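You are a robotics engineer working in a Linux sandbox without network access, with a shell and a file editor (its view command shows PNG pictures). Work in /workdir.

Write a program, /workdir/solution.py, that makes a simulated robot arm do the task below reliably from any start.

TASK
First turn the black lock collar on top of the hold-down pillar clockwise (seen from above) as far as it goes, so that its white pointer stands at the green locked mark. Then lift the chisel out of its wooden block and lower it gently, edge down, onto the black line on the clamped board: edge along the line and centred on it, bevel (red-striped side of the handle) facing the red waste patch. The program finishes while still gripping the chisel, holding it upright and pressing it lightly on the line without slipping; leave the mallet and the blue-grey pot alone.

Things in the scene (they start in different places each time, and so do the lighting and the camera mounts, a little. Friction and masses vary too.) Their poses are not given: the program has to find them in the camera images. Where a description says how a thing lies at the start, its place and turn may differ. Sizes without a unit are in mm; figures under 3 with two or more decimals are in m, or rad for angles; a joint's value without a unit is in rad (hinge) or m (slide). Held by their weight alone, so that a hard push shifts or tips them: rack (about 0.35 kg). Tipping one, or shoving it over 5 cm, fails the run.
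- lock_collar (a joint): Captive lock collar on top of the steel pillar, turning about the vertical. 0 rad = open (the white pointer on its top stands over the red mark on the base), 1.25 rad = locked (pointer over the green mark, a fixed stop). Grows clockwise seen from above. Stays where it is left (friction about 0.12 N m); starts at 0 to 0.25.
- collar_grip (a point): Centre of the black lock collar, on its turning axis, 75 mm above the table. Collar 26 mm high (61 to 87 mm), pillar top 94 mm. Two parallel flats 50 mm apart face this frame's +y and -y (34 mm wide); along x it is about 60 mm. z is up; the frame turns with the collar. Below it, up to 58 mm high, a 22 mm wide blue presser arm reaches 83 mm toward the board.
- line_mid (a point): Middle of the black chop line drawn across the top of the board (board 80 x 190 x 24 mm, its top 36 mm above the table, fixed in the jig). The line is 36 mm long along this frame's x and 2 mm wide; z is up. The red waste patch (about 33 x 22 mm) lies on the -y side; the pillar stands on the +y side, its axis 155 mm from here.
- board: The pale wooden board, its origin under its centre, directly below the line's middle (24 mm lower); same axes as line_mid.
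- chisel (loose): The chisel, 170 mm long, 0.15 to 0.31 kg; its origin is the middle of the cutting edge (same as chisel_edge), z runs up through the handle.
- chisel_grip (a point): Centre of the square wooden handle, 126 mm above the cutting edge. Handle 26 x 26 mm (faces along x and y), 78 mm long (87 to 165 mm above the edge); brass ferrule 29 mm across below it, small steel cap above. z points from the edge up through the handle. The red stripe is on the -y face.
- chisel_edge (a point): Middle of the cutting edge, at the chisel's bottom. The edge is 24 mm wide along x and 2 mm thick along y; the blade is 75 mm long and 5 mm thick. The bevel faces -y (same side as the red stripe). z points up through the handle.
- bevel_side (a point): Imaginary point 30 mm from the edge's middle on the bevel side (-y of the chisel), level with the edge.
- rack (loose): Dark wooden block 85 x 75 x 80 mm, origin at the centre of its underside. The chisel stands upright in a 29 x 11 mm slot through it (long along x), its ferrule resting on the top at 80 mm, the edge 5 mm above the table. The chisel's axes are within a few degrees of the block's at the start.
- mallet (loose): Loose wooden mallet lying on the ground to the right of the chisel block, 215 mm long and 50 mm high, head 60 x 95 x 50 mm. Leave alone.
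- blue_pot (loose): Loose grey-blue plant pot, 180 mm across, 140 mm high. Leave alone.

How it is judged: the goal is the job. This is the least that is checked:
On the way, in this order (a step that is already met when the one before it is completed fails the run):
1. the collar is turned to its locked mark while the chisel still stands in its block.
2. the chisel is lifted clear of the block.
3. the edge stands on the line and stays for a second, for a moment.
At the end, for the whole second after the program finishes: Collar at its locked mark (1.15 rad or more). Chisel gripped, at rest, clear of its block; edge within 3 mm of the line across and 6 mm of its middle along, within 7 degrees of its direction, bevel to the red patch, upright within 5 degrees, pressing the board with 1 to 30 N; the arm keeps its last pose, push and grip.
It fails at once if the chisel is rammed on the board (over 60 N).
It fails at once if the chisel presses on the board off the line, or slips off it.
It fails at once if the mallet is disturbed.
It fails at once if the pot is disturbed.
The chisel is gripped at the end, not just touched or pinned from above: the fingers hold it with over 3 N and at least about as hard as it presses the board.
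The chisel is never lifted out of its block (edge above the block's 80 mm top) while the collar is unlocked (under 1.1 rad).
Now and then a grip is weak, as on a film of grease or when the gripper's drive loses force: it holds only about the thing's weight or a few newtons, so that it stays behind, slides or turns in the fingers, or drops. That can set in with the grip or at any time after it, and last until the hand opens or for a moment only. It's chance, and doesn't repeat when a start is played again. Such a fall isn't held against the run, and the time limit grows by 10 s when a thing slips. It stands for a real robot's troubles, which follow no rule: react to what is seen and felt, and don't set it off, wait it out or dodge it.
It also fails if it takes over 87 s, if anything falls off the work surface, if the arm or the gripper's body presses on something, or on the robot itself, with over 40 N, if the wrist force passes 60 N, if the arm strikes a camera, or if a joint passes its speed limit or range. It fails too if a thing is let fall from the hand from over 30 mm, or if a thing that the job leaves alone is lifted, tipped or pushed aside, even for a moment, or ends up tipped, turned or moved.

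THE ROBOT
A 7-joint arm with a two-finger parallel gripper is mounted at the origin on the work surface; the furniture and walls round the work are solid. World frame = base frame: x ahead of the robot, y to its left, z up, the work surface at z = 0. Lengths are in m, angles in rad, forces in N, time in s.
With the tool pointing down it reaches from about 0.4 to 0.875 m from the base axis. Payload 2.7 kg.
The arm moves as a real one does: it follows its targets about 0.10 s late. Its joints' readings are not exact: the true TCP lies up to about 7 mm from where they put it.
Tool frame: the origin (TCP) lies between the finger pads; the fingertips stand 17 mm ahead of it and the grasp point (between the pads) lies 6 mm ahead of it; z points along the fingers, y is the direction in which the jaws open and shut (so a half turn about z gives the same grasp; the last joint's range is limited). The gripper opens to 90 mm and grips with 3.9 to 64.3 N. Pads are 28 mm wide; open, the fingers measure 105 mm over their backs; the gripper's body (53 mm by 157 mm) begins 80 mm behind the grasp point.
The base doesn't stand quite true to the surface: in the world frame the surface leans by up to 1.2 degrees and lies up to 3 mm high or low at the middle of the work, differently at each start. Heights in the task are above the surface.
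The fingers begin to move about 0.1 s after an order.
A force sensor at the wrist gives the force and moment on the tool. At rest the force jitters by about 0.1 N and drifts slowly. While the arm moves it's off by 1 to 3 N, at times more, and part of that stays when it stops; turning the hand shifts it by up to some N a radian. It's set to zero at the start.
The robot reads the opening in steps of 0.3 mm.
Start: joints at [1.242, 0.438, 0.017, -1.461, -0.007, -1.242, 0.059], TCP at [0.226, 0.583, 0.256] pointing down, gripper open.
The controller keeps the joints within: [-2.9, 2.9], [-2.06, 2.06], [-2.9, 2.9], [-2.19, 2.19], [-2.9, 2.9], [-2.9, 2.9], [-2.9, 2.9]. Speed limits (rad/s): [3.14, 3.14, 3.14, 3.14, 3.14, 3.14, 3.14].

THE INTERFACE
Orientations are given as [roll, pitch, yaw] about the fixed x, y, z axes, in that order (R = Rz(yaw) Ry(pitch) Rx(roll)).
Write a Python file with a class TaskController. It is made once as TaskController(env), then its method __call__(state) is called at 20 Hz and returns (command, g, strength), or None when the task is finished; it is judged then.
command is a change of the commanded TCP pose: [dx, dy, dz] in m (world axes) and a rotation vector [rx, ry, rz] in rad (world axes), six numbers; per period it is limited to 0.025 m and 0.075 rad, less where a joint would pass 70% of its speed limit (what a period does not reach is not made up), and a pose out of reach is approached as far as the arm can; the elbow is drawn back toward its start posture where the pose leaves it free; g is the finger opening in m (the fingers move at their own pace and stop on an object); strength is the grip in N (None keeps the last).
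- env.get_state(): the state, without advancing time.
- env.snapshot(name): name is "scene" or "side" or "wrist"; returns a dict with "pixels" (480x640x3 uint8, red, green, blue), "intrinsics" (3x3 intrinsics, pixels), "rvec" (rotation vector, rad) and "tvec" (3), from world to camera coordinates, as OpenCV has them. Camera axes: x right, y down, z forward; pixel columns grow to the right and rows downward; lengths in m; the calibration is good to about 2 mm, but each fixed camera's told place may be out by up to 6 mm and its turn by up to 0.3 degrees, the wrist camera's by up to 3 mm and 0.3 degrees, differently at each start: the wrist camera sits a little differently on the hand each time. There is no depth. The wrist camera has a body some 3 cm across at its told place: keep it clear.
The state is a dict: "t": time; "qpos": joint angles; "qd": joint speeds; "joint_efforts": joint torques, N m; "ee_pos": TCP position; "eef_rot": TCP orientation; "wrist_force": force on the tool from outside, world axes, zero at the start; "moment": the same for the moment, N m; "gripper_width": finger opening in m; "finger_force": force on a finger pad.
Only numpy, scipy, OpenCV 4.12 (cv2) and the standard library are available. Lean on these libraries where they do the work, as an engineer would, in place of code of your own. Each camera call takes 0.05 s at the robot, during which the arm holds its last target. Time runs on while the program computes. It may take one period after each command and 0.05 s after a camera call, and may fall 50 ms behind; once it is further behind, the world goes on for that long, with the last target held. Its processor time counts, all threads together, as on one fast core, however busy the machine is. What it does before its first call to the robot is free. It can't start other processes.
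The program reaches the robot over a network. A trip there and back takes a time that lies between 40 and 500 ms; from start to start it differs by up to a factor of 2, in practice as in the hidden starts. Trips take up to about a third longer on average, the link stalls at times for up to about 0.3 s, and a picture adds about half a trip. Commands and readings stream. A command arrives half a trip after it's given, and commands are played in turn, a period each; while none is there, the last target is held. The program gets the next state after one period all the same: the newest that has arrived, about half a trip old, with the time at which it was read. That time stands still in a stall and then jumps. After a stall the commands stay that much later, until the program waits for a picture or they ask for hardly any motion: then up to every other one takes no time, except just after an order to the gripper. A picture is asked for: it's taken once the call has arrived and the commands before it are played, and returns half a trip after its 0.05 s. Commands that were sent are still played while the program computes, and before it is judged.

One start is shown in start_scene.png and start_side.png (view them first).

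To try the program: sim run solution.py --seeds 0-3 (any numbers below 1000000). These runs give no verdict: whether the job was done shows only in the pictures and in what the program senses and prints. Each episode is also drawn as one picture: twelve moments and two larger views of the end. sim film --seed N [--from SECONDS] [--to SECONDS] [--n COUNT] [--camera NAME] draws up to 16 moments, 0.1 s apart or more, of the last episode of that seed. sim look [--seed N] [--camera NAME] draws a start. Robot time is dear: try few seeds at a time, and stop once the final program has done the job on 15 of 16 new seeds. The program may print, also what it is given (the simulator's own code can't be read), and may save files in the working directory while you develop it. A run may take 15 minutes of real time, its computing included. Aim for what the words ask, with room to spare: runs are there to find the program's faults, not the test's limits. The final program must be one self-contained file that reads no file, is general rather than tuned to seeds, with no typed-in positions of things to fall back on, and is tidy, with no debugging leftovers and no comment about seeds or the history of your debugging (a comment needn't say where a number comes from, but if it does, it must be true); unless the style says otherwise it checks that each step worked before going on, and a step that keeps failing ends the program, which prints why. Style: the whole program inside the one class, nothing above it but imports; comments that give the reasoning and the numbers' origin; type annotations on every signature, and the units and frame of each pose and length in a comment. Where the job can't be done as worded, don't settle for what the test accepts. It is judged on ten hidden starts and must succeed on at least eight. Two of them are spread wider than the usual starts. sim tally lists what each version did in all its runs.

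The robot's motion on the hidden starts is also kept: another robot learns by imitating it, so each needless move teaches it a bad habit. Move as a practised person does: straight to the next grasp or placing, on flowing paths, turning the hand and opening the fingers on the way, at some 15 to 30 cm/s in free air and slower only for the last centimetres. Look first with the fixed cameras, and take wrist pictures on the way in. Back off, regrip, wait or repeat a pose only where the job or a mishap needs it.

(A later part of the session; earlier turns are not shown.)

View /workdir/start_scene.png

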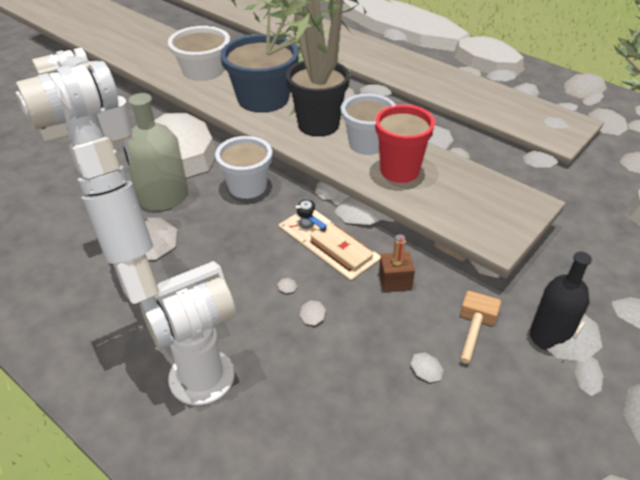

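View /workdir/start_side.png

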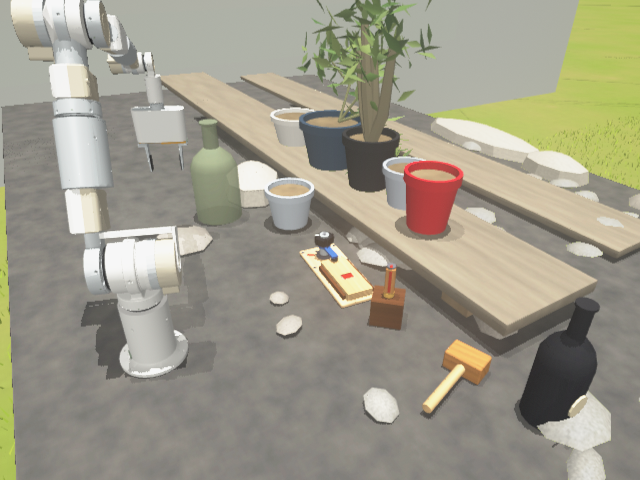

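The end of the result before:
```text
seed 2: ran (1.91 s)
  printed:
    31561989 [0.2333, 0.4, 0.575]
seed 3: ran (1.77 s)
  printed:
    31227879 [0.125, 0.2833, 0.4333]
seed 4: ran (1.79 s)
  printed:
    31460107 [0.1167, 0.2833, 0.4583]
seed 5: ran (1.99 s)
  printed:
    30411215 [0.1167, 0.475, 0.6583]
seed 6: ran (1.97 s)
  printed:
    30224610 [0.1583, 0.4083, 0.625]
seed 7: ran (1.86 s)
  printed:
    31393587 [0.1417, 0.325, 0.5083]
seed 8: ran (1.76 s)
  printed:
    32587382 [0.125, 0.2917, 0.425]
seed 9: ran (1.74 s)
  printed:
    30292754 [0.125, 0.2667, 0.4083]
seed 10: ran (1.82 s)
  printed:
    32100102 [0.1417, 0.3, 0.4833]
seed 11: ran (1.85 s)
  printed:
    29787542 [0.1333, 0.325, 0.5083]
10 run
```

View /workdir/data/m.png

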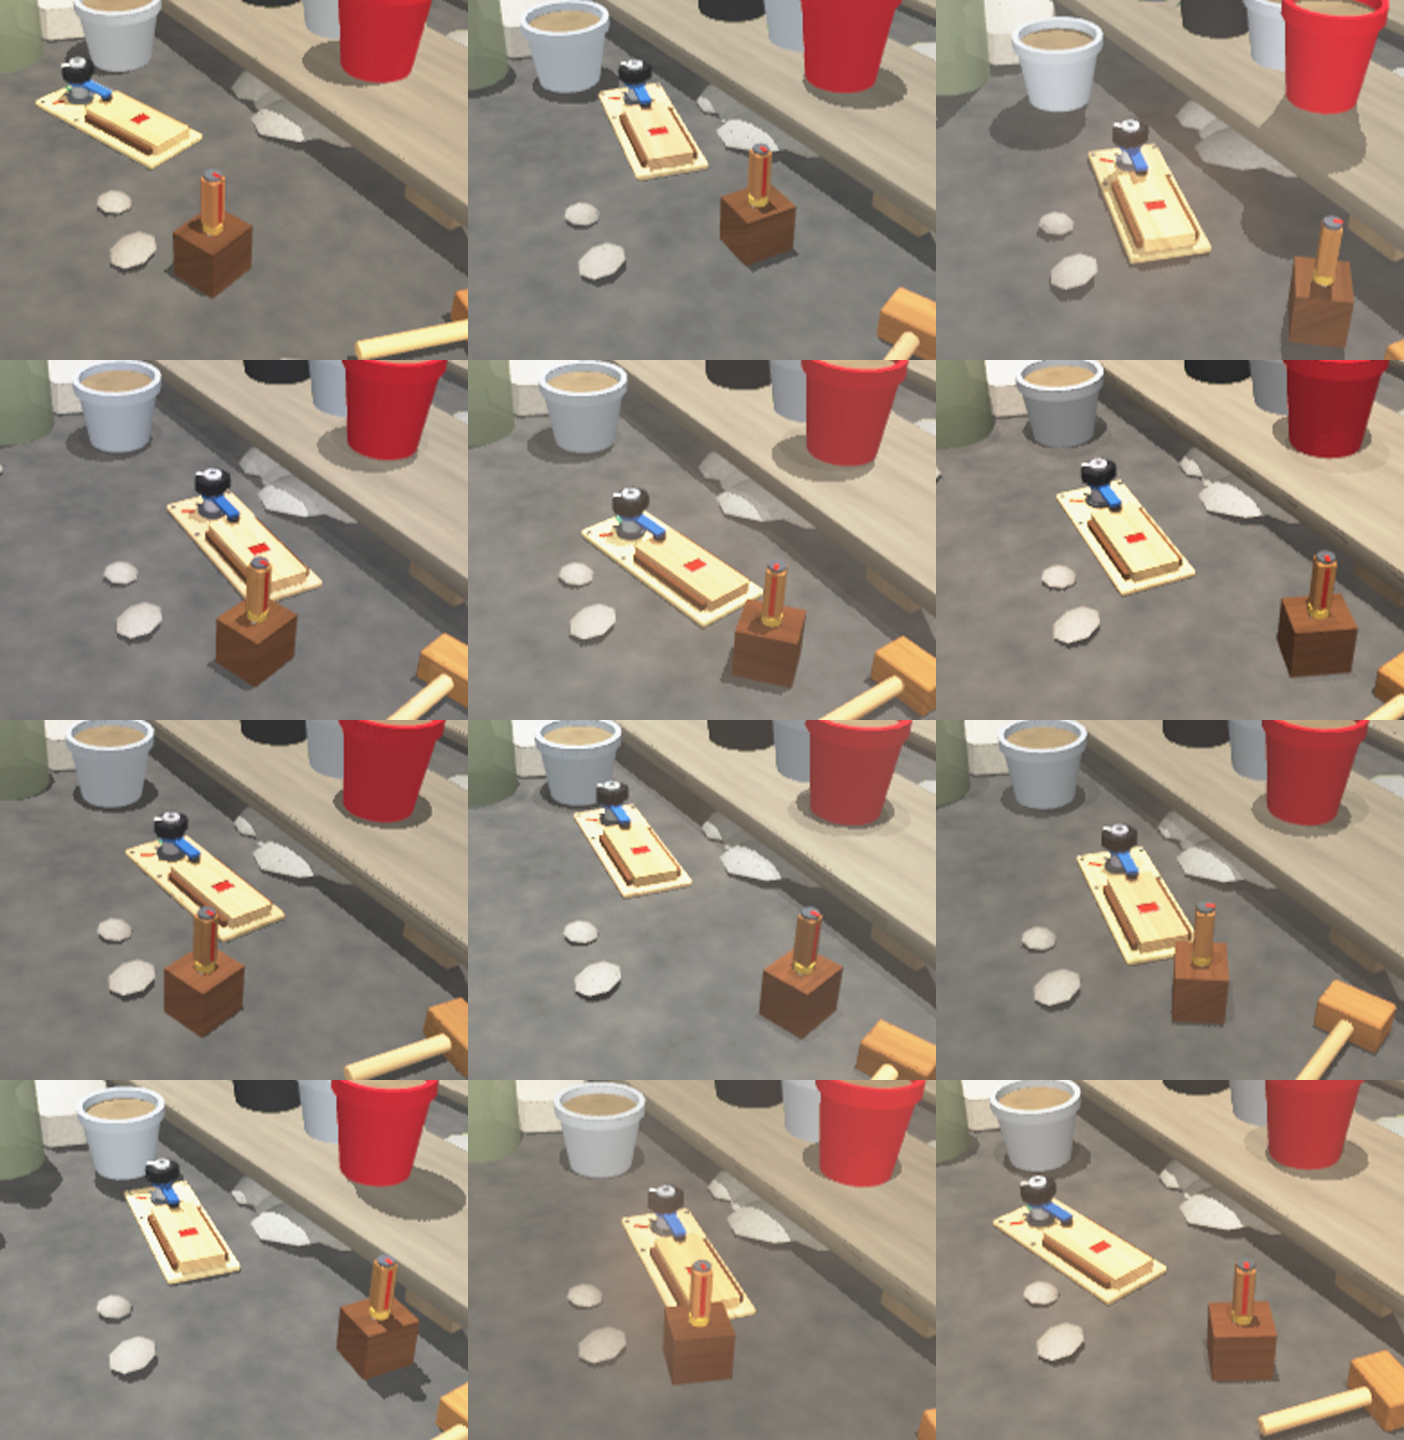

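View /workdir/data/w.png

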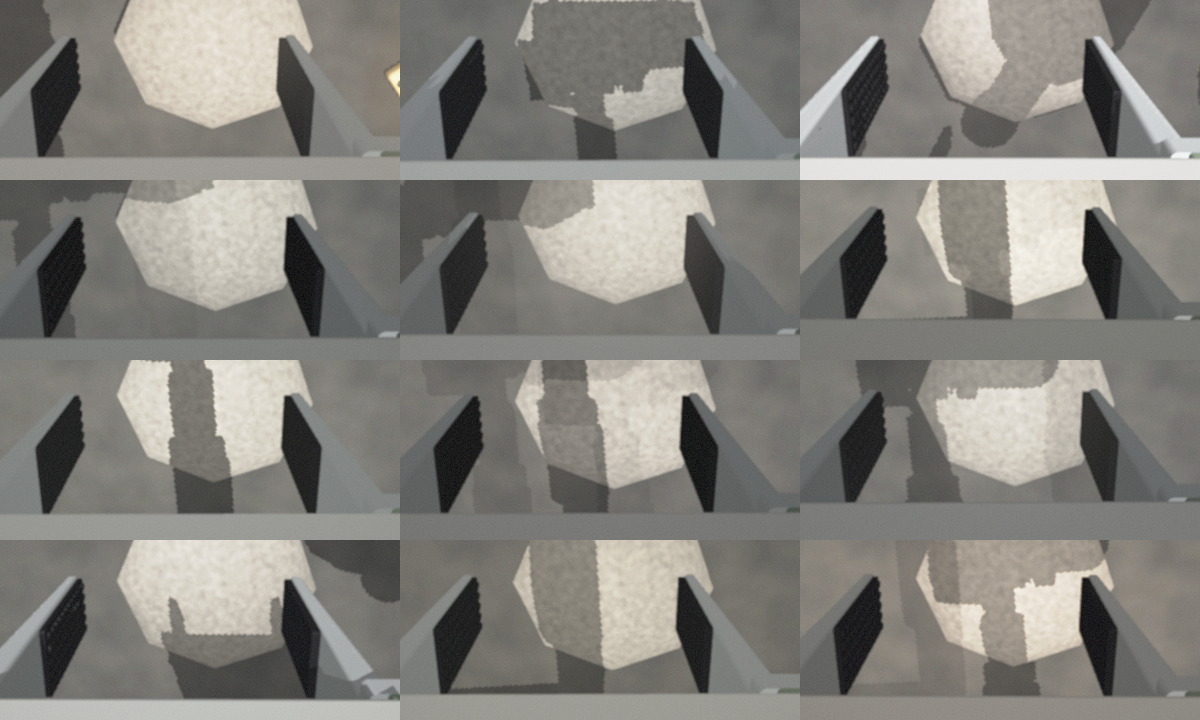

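```bash
cd /workdir; cat > dev/c.py <<'E'
import pickle,numpy as np,cv2,glob,time
from scipy.spatial.transform import Rotation as R
np.set_printoptions(precision=3,suppress=True,linewidth=200)
def proj(c,P):
    q=(P@R.from_rotvec(c['rvec']).as_matrix().T+c['tvec'])@c['intrinsics'].T
    return q[...,:2]/q[...,2:]
def masks(im):
    h,s,v=cv2.split(cv2.cvtColor(im,cv2.COLOR_RGB2HSV))
    return dict(blue=(h>100)&(h<122)&(s>110)&(v>90), red=((h<5)|(h>172))&(s>110)&(v>70),
      brown=(h>=5)&(h<=16)&(s>85)&(v<175), wood=(h>=7)&(h<=18)&(s>100)&(v>90), pale=(h>=12)&(h<=35)&(s>45)&(v>195))
cols=dict(pale=(255,255,200),brown=(120,60,0),wood=(255,140,0),red=(255,0,0),blue=(0,0,255))
out=[]
for f in sorted(glob.glob('data/start_*.pkl')):
    d=pickle.load(open(f,'rb'))
    row=[]
    for n,(y0,x0) in (('scene',(170,200)),('side',(190,240))):
        m=masks(d[n]['pixels']);o=np.zeros((480,640,3),np.uint8)
        for k,c in cols.items(): o[m[k]]=c
        row+=[o[y0:y0+190,x0:x0+280]]
    out.append(np.hstack(row))
cv2.imwrite('data/m.png',np.vstack([np.hstack(out[i:i+2]) for i in range(0,12,2)])[...,::-1])
E
python3 dev/c.py
```

View /workdir/data/m.png

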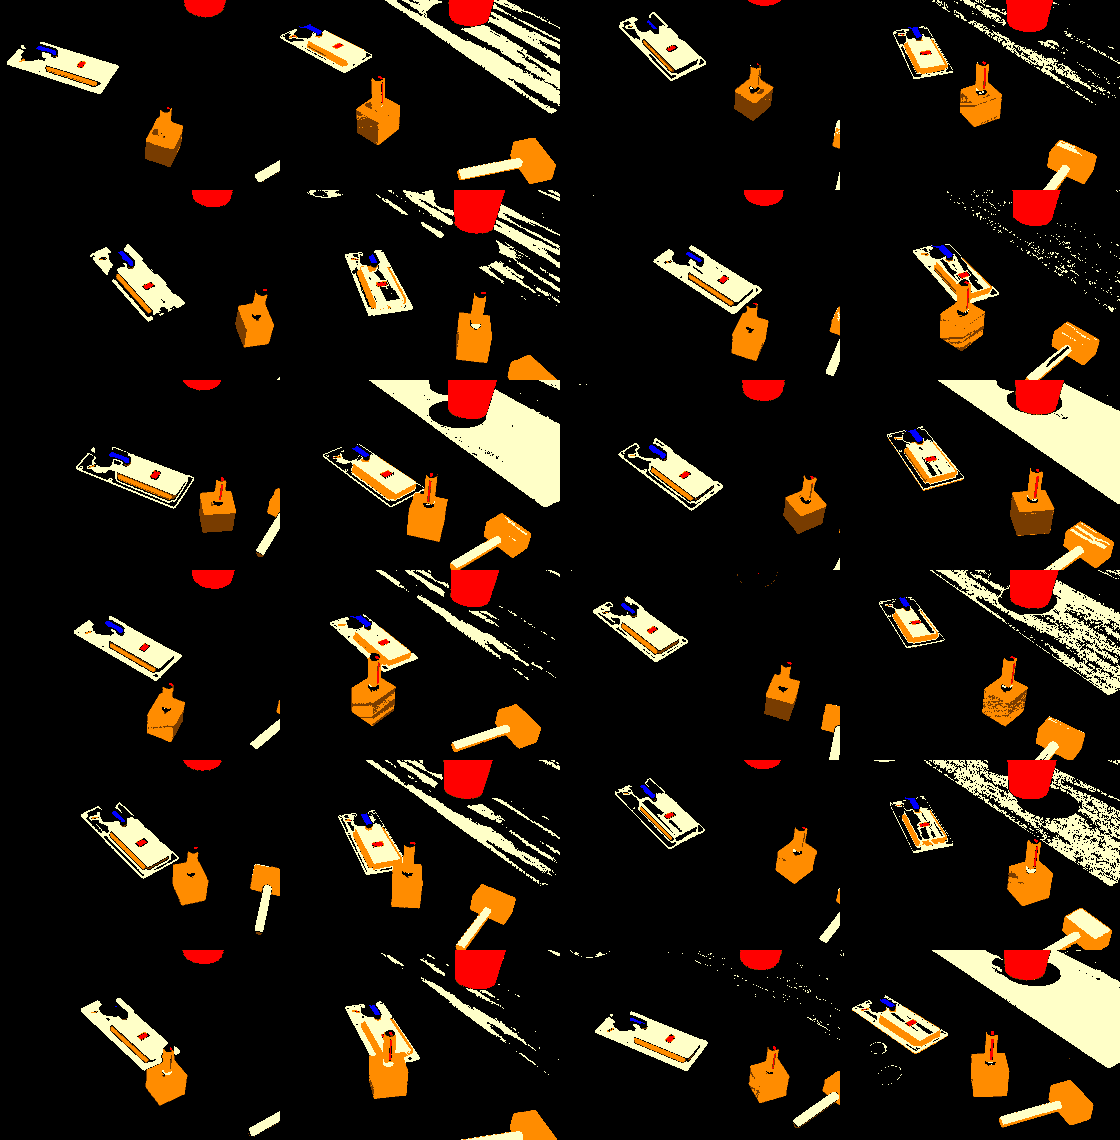

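```bash
cd /workdir; cat > dev/coarse.py <<'E'
import numpy as np,cv2
from scipy.spatial.transform import Rotation as R
def proj(c,P):
    q=(P@R.from_rotvec(c['rvec']).as_matrix().T+c['tvec'])@c['intrinsics'].T
    return q[...,:2]/q[...,2:]
def colours(im):
    r,g,b=cv2.split(im.astype(np.float32))
    h,s,v=cv2.split(cv2.cvtColor(im,cv2.COLOR_RGB2HSV))
    return dict(blue=np.clip((b-r-25)/35,0,1), red=np.clip((r-g-30)/40,0,1)*((g-b)<0.28*(r-g)),
      wood=((h>=5)&(h<=17)&(s>80)).astype(np.float32))
def samp(m,uv):
    s=uv.shape[:-1]
    return cv2.remap(m,uv.reshape(s[0],-1,2).astype(np.float32),None,cv2.INTER_LINEAR).reshape(s)
def place(poses,pts):
    c,s=np.cos(poses[:,2:3]),np.sin(poses[:,2:3])
    return np.stack([poses[:,0:1]+c*pts[:,0]-s*pts[:,1],poses[:,1:2]+s*pts[:,0]+c*pts[:,1],0*c+pts[:,2]],-1)
def grid(*a): return np.stack(np.meshgrid(*a,indexing='ij'),-1).reshape(-1,len(a)).astype(float)
def score(views,poses,col,pts):
    P=place(poses,pts)
    return np.mean([samp(v[col],proj(v,P)).mean(1) for v in views],0)
def coarse(views):
    for v in views: v.update(colours(v['pixels']))
    g=grid(np.arange(.25,.9,.008),np.arange(-.65,.65,.008),[0])
    s=score(views,g,'blue',grid([-.007,.007],[-.007,.007],[.054]));b=g[s.argmax()]
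    p=grid(np.arange(-.03,.031,.005),np.arange(-.03,.031,.005),np.arange(-np.pi,np.pi,.05))
    p[:,0]+=b[0]+.1*np.sin(p[:,2]);p[:,1]+=b[1]-.1*np.cos(p[:,2])
    s=score(views,p,'blue',grid([-.007,.007],[.078,.1,.122],[.056]))+score(views,p,'red',grid([-.012,.012],[-.019,-.006],[.036]))
    w=np.exp((s-s.max())/.05);jig=p[s.argmax()]; d=p-jig; d[:,2]=(d[:,2]+np.pi)%(2*np.pi)-np.pi; jig=jig+w@d/w.sum();sj=s.max()
    s=score(views,g,'wood',np.vstack([grid([0],[0],[.11,.13,.15]),grid([-.025,.025],[-.025,.025],[.04])]));b=g[s.argmax()]
    p=b+grid(np.arange(-.016,.017,.004),np.arange(-.016,.017,.004),np.arange(-np.pi/2,np.pi/2,.1))
    s=np.zeros(len(p))
    # silhouette overlap
    inner=grid([-.039,0,.039],[-.034,0,.034],[.004,.076])
    s=score(views,p,'wood',inner)+.5*score(views,p,'wood',grid([-.009,.009],[-.009,.009],[.12,.15]))
    rack=p[s.argmax()];sr=s.max()
    q=rack+grid([0],[0],np.arange(4)*np.pi/2)
    t=score(views,q,'red',np.vstack([grid([0],[-.013],[.11,.13,.15]),grid([0],[-.006,-.009],[.175])]))
    return jig,sj,q[t.argmax()],sr,t
if __name__=='__main__':
    import pickle,glob,time
    np.set_printoptions(precision=3,suppress=True,linewidth=200)
    out=[]
    for f in sorted(glob.glob('data/start_*.pkl')):
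        d=pickle.load(open(f,'rb'));t0=time.time()
        r=coarse([d['scene'],d['side']]);print(*r,time.time()-t0)
        im=cv2.resize(d['side']['pixels'],None,fx=2,fy=2)
        for pose,pts in ((r[0],np.vstack([grid([-.04,.04],[-.095,.095],[.036]),[[0,.155,.094]]])),(r[2],np.vstack([grid([-.0425,.0425],[-.0375,.0375],[0,.08]),[[0,-.013,.13]]]))):
            for u in proj(d['side'],place(pose[None],pts))[0]: cv2.circle(im,tuple((u*2+.5).round().astype(int)),2,(0,255,0),-1)
        out.append(im[380:730,480:940])
    cv2.imwrite('data/m.png',np.vstack([np.hstack(out[i:i+3]) for i in range(0,12,3)])[...,::-1])
E
python3 dev/coarse.py
```

View /workdir/data/m.png

```text
[0.494 0.21  0.271] 1.3297503 [ 0.418 -0.174  0.329] 1.3526747 [0.572 0.203 0.    0.003] 0.19168925285339355
[ 0.579  0.166 -0.282] 1.4278355 [ 0.538 -0.178  1.9  ] 1.3049588 [0.224 0.51  0.    0.   ] 0.16585564613342285
[ 0.501 -0.017 -0.287] 1.1495531 [ 0.578 -0.33   0.729] 1.3291931 [0.081 0.013 0.    0.033] 0.16466021537780762
[ 0.577 -0.033 -0.043] 1.7112026 [ 0.442 -0.226  0.329] 1.3575304 [0.243 0.053 0.    0.   ] 0.14033293724060059
[ 0.513 -0.048  0.19 ] 1.4236515 [ 0.506 -0.274  5.442] 1.3569336 [0.044 0.178 0.038 0.733] 0.15071320533752441
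[ 0.5    0.052 -0.128] 1.6024716 [ 0.574 -0.326  2.5  ] 1.2743056 [0.006 0.623 0.01  0.25 ] 0.14344072341918945
[0.557 0.034 0.089] 1.6337984 [ 0.386 -0.19   0.329] 1.2676188 [0.365 0.025 0.    0.026] 0.14450526237487793
[ 0.551  0.201 -0.148] 1.502832 [ 0.534 -0.286  2.   ] 1.2346734 [0.052 0.063 0.    0.   ] 0.15566205978393555
[ 0.534  0.005 -0.238] 1.5767206 [ 0.494 -0.21   2.5  ] 1.3171659 [0.037 0.188 0.    0.   ] 0.15305376052856445
[ 0.56   0.153 -0.236] 1.433181 [ 0.622 -0.274  0.629] 1.2855157 [0.385 0.2   0.    0.   ] 0.15346050262451172
[ 0.538  0.006 -0.21 ] 1.1881831 [ 0.43  -0.182  2.7  ] 1.3331163 [0.    0.471 0.    0.299] 0.14964652061462402
[0.482 0.066 0.194] 1.2535481 [ 0.534 -0.254 -0.571] 1.356581 [0.901 0.15  0.126 0.   ] 0.169234037399292
```

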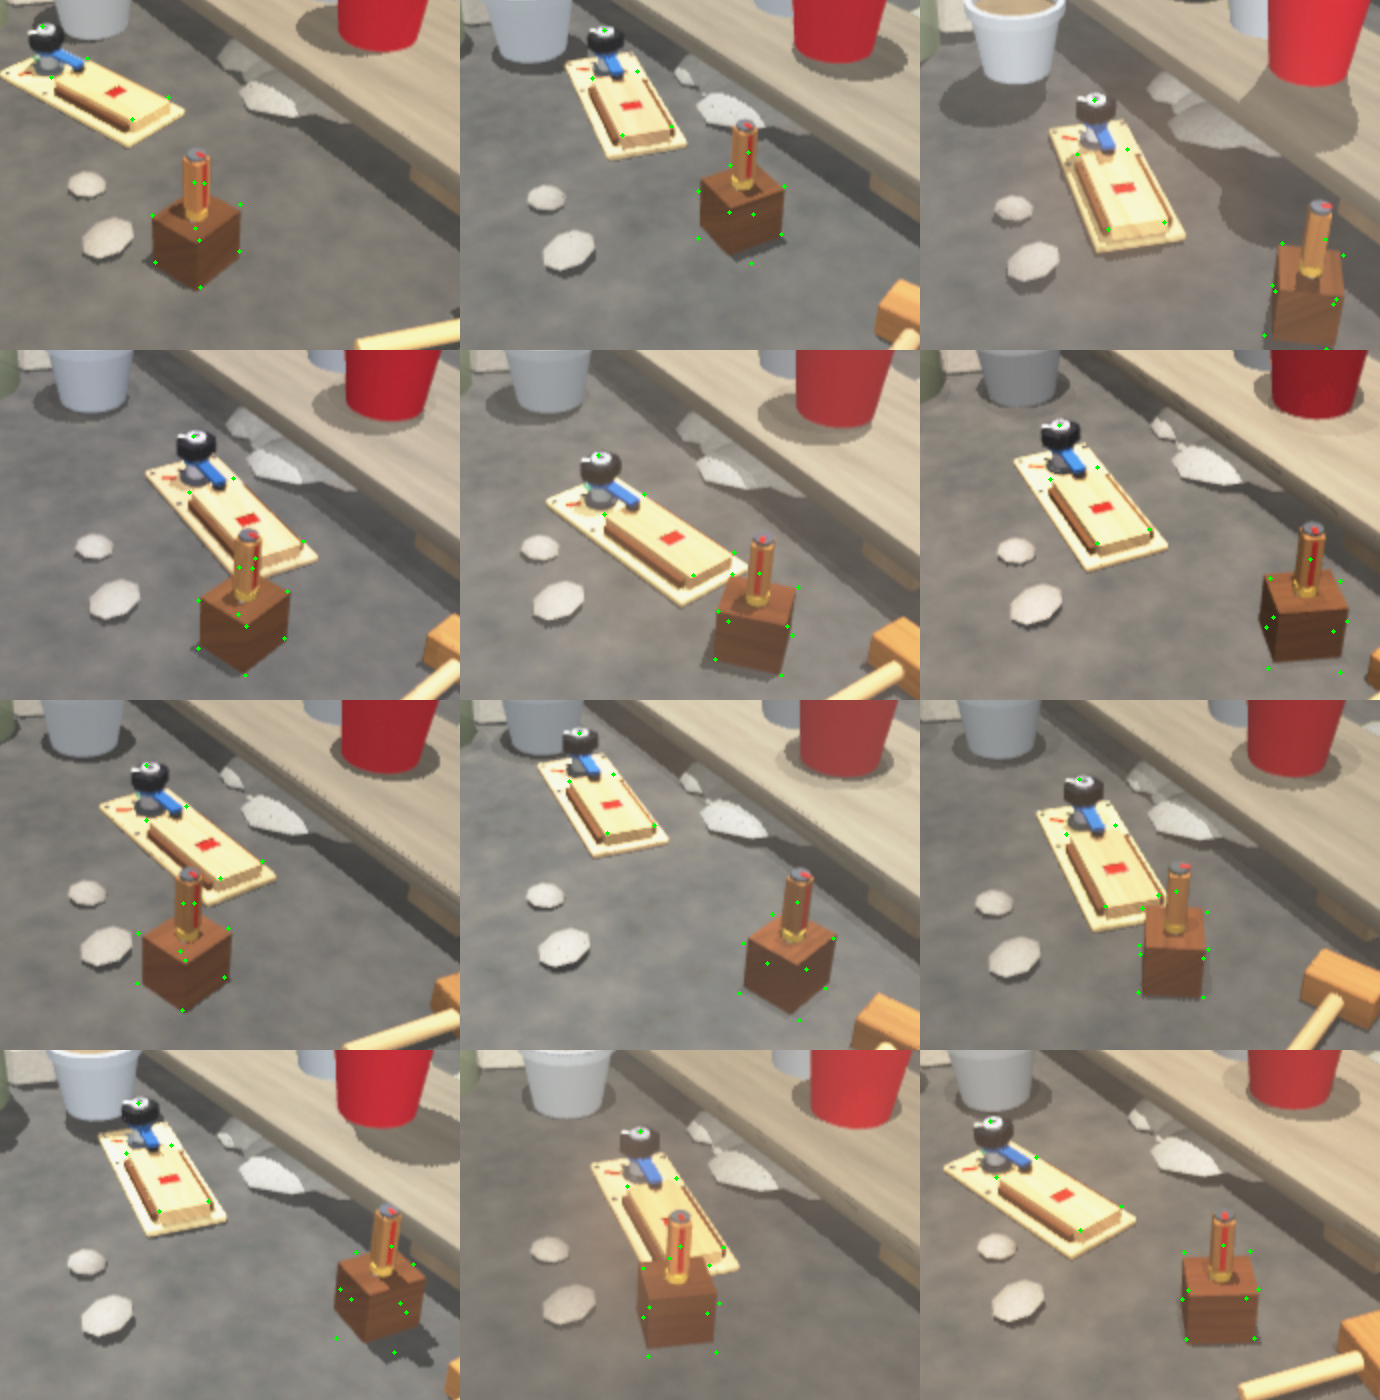

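```bash
cd /workdir; (cat dev/coarse.py | sed '/^if __name__/,$d'; cat <<'E'
import pickle
class TaskController:
    def __init__(s, env): s.env=env; s.gen=s.run(); s.g=.09; s.log=[]; s.pics=[]
    def __call__(s, st):
        s.st=st; s.log.append(st)
        c=next(s.gen,None)
        if c is None:
            pickle.dump(dict(log=s.log,pics=s.pics,cmd=s.cmds),open('/workdir/data/p1_%s.pkl'%s.k,'wb')); return None
        s.cmds.append((st['t'],s.p.copy()))
        return c,s.g,None
    def move(s,p,yaw,v=.25):
        p0=s.p.copy();R0=s.R;rv=(R.from_euler('xyz',[np.pi,0,yaw])*R0.inv()).as_rotvec()
        n=int(max(np.linalg.norm(p-p0)/v*1.5,np.linalg.norm(rv)/1.2*1.5,.4)*20)
        for i in range(1,n+1):
            u=i/n;u=u*u*(3-2*u);pn=p0+(p-p0)*u;Rn=R.from_rotvec(rv*u)*R0
            c=np.r_[pn-s.p,(Rn*s.R.inv()).as_rotvec()];s.p,s.R=pn,Rn
            yield c
    def pic(s,n):
        v=s.env.snapshot('wrist');v['name']=n;v['st']=s.env.get_state();v['cmd']=s.p.copy();s.pics.append(v)
    def run(s):
        s.cmds=[]
        s.p=s.st['ee_pos'].copy();s.R=R.from_euler('xyz',s.st['eef_rot'])
        vs=[s.env.snapshot('scene'),s.env.snapshot('side')]
        s.k='%08d'%int(abs(vs[0]['tvec'][0])*1e8)
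        jig,_,rack,_,_=coarse(vs);rack[2]=(rack[2]+np.pi/4)%(np.pi/2)-np.pi/4
        print(s.k,jig,rack)
        c=place(jig[None],np.array([[0,.155,0.]]))[0,0]
        yield from s.move(c+[0,0,.19],jig[2]);s.pic('c19')
        yield from s.move(c+[0,0,.135],jig[2]);s.pic('c135')
        for i in range(8): yield np.zeros(6)
        s.pic('c135b')
        yield from s.move(np.r_[jig[:2],.22],jig[2]);s.pic('l')
        yield from s.move(np.r_[rack[:2],.26],rack[2]);s.pic('r26')
        yield from s.move(np.r_[rack[:2],.21],rack[2]);s.pic('r21')
        for i in range(8): yield np.zeros(6)
E
) > dev/probe1.py; sim run dev/probe1.py --seeds 0-2
cat > dev/d.py <<'E'
import pickle,numpy as np,cv2,glob
from scipy.spatial.transform import Rotation as R
np.set_printoptions(precision=4,suppress=True,linewidth=200)
for i,f in enumerate(sorted(glob.glob('data/p1_*.pkl'))):
    d=pickle.load(open(f,'rb'));P=d['pics']
    for v in P:
        Rc=R.from_rotvec(v['rvec']).as_matrix();C=-Rc.T@v['tvec'];Rt=Rc.T@np.array([[ 0.0005,-0.9624,-0.2717],[1,0.0003,0.0006],[-0.0005,-0.2717,0.9624]]).T
        print(v['name'],v['st']['t'],v['cmd'],v['st']['ee_pos'],C-Rt@[0.0796,0.0059,-0.163],v['st']['eef_rot'],v['st']['wrist_force'],v['st']['moment'])
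    cv2.imwrite(f'data/w{i}.png',np.vstack([np.hstack([P[a]['pixels'],P[b]['pixels']]) for a,b in ((0,1),(3,4),(5,2))])[...,::-1])
E
python3 dev/d.py
```

View /workdir/data/w0.png

View /workdir/data/w2.png

```text
seed 0: ran (10.16 s)
  peaks (forces smoothed over 0.04 s; joint_speed as a share of its limit): {'wrist_N': 1.51, 'joint_speed': 0.28}
  printed:
    30119647 [ 0.57885716  0.16629249 -0.28167109] [ 0.538      -0.178       0.32920367]
seed 1: ran (10.07 s)
  peaks (forces smoothed over 0.04 s; joint_speed as a share of its limit): {'wrist_N': 1.44, 'joint_speed': 0.18}
  printed:
    31220801 [0.49385626 0.20968372 0.27130059] [ 0.418      -0.174       0.32920367]
seed 2: ran (10.9 s)
  peaks (forces smoothed over 0.04 s; joint_speed as a share of its limit): {'wrist_N': 1.58, 'joint_speed': 0.28}
  printed:
    31561989 [ 0.56019726  0.15306857 -0.23563831] [ 0.622      -0.274       0.62920367]
seed 0 drawn, picture: /workdir/pics/film_15_0.png
seed 1 drawn, picture: /workdir/pics/film_15_1.png
seed 2 drawn, picture: /workdir/pics/film_15_2.png
3 run
c19 3.3083 [0.6219 0.3152 0.19  ] [0.6219 0.3156 0.1907] [0.6206 0.3162 0.1909] [-3.1401 -0.0005 -0.2829] [ 4.55   -5.9482 -0.09  ] [-0.2186 -0.1692 -0.0652]
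c135 3.8583 [0.6219 0.3152 0.135 ] [0.6219 0.3163 0.1379] [0.6227 0.3168 0.1473] [ 3.1407  0.0005 -0.2812] [ 4.3768 -5.7745 -1.1849] [-0.2138 -0.1427 -0.0593]
c135b 4.4167 [0.6219 0.3152 0.135 ] [0.6216 0.3153 0.1326] [0.6215 0.3153 0.132 ] [ 3.1379  0.0016 -0.2816] [ 4.1464 -5.5281 -0.0894] [-0.2062 -0.1473 -0.0663]
l 5.6167 [0.5789 0.1663 0.22  ] [0.5797 0.1676 0.2211] [0.5807 0.1719 0.2191] [-3.1399 -0.0036 -0.2824] [ 3.9604 -6.0076  0.5229] [-0.2695 -0.1314 -0.0604]
r26 7.8333 [ 0.538 -0.178  0.26 ] [ 0.5354 -0.1784  0.2625] [ 0.534  -0.1767  0.2625] [ 3.14   -0.0031  0.3239] [ 3.6567 -2.6535  0.2389] [-0.1217 -0.1343 -0.0395]
r21 8.3833 [ 0.538 -0.178  0.21 ] [ 0.5385 -0.1781  0.2137] [ 0.5393 -0.1782  0.2216] [3.1408 0.001  0.3309] [ 3.2647 -2.7882 -0.6032] [-0.0942 -0.1253 -0.0342]
c19 2.525 [0.4523 0.359  0.19  ] [0.4534 0.3569 0.1908] [0.4506 0.3599 0.1909] [ 3.1406 -0.0014  0.2664] [-3.0673 -0.417   0.244 ] [-0.0262 -0.0062  0.0001]
c135 3.1417 [0.4523 0.359  0.135 ] [0.4521 0.3584 0.1364] [0.453  0.359  0.1458] [3.1396 0.0008 0.269 ] [-3.2979 -0.6547 -0.8685] [-0.0202  0.0177 -0.0034]
c135b 3.7583 [0.4523 0.359  0.135 ] [0.452  0.3591 0.1333] [0.452  0.3593 0.1333] [3.1399 0.0023 0.2712] [-2.9884 -0.5332 -0.3471] [-0.009   0.0111 -0.0062]
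l 5.05 [0.4939 0.2097 0.22  ] [0.4931 0.2101 0.2201] [0.4908 0.2141 0.2172] [-3.1414 -0.0007  0.2709] [-3.3172 -0.8624  0.2496] [-0.0421 -0.0146 -0.0054]
r26 7.625 [ 0.418 -0.174  0.26 ] [ 0.4156 -0.1771  0.2615] [ 0.4164 -0.1736  0.2617] [ 3.1387 -0.0018  0.3217] [-3.2132 -0.7869 -0.0939] [-0.056   0.0212 -0.0003]
r21 8.2583 [ 0.418 -0.174  0.21 ] [ 0.4189 -0.1738  0.2126] [ 0.4198 -0.1741  0.2218] [-3.1409 -0.0001  0.3294] [-3.2375 -0.6372 -0.7968] [-0.0138  0.019  -0.0073]
c19 3.375 [0.5964 0.3038 0.19  ] [0.5964 0.3039 0.1908] [0.5954 0.3042 0.1912] [-3.1397 -0.0006 -0.238 ] [-1.4821 -0.8586  0.4088] [-0.0155 -0.0444 -0.0243]
c135 3.9417 [0.5964 0.3038 0.135 ] [0.5966 0.305  0.1382] [0.5973 0.3056 0.1476] [ 3.1411  0.0002 -0.2353] [-0.9116 -0.2325 -0.8223] [-0.0139 -0.0103 -0.0217]
c135b 4.525 [0.5964 0.3038 0.135 ] [0.5961 0.3039 0.1329] [0.596  0.3039 0.1323] [ 3.1382  0.0015 -0.2355] [-1.6919 -0.5661  0.2343] [-0.0017 -0.0243 -0.0244]
l 5.75 [0.5602 0.1531 0.22  ] [0.5609 0.1536 0.2212] [0.5616 0.1581 0.2192] [-3.1407 -0.0033 -0.2372] [-1.3928 -1.5319  0.3386] [-0.0525 -0.0142 -0.0189]
r26 8.5333 [ 0.622 -0.274  0.26 ] [ 0.6207 -0.2737  0.262 ] [ 0.6194 -0.2721  0.2627] [ 3.1407 -0.0017  0.6266] [-0.2262 -0.5915  0.1581] [-0.0345 -0.0184 -0.0076]
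r21 9.1083 [ 0.622 -0.274  0.21 ] [ 0.6224 -0.2734  0.2127] [ 0.6232 -0.2737  0.2213] [-3.1392 -0.0013  0.6296] [-0.7637 -0.764  -0.9813] [ 0.0007 -0.0043 -0.0106]
```

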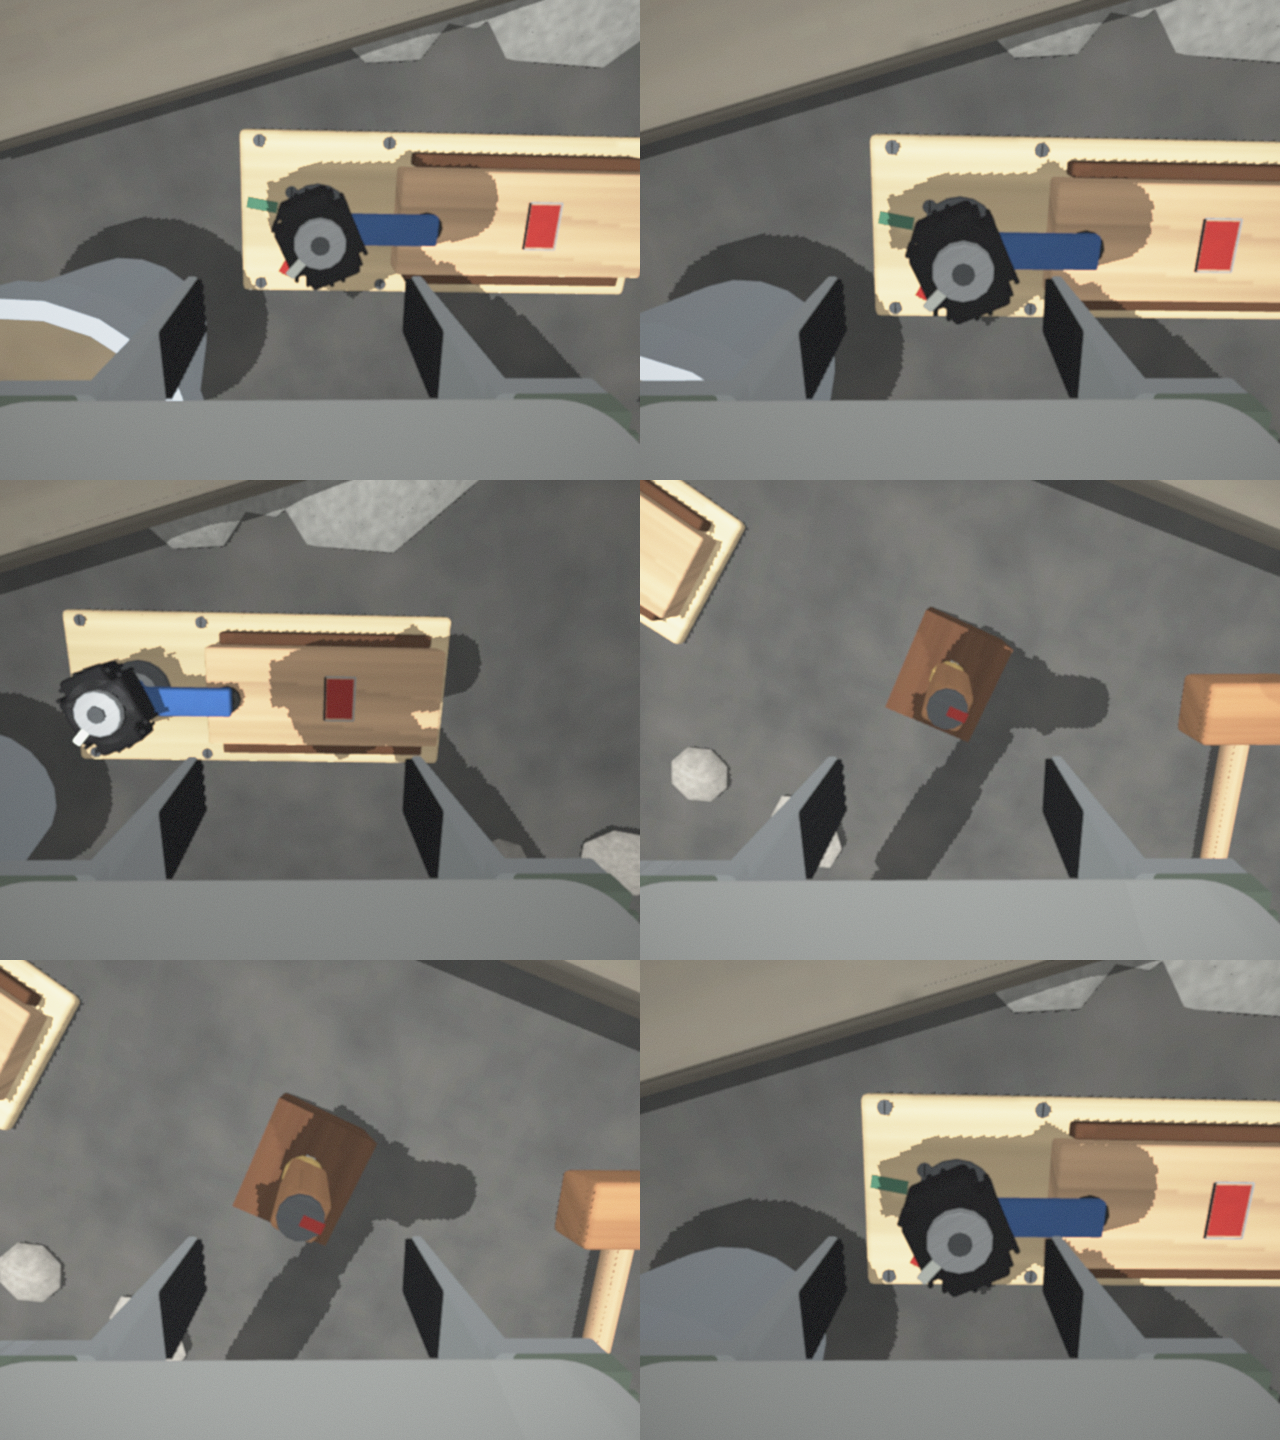

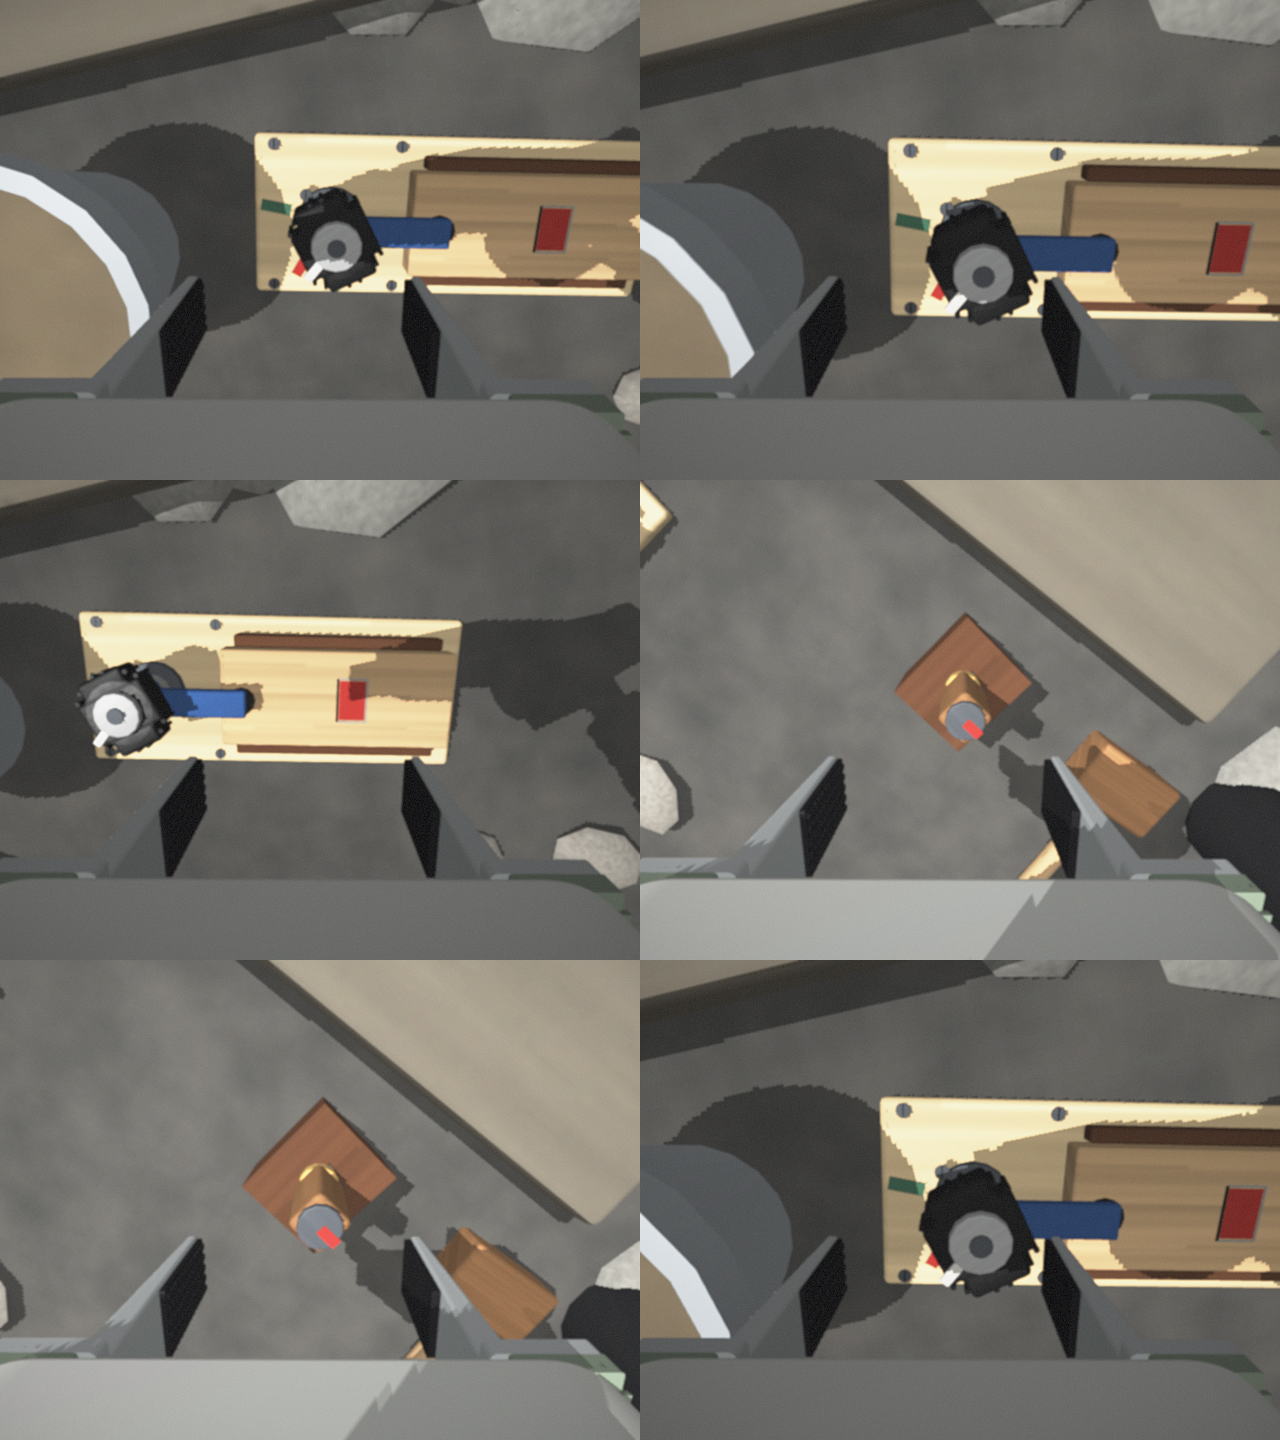

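```bash
cd /workdir; cat > dev/e.py <<'E'
import pickle,numpy as np,cv2,glob,sys
sys.path.insert(0,'dev')
from coarse import *
def rect(v,c,yaw,z,half,res,gam=1):
    a=np.arange(-half,half,res);Y,X=np.meshgrid(-a,-a)
    P=place(np.array([[c[0],c[1],yaw]]),np.stack([X.ravel(),Y.ravel(),0*X.ravel()+z],1))[0]
    uv=proj(v,P).reshape(len(a),len(a),2).astype(np.float32)
    im=cv2.remap(v['pixels'],uv,None,cv2.INTER_CUBIC);im=(255*(im/255.)**gam).astype(np.uint8)
    for k in np.arange(-half,half,.01):
        i=int(round((k+half)/res));im[i,::8]=(0,255,255);im[::8,i]=(0,255,255)
    return im
if __name__=='__main__':
  J=[[0.57885716,0.16629249,-0.28167109],[0.49385626,0.20968372,0.27130059],[0.56019726,0.15306857,-0.23563831]]
  rows=[]
  for f,j in zip(sorted(glob.glob('data/p1_*.pkl')),J):
    P=pickle.load(open(f,'rb'))['pics']
    rows.append(np.hstack([rect(P[2],P[2]['cmd'],j[2],.087,.06,.00025,.5),rect(P[3],P[3]['cmd'],j[2],.036,.06,.00025),rect(P[5],P[5]['cmd'],P[5]['st']['eef_rot'][2],.175,.04,.04/240)[:480,:480]]))
  cv2.imwrite('data/m.png',np.vstack(rows)[...,::-1])
E
python3 dev/e.py
```

View /workdir/data/m.png

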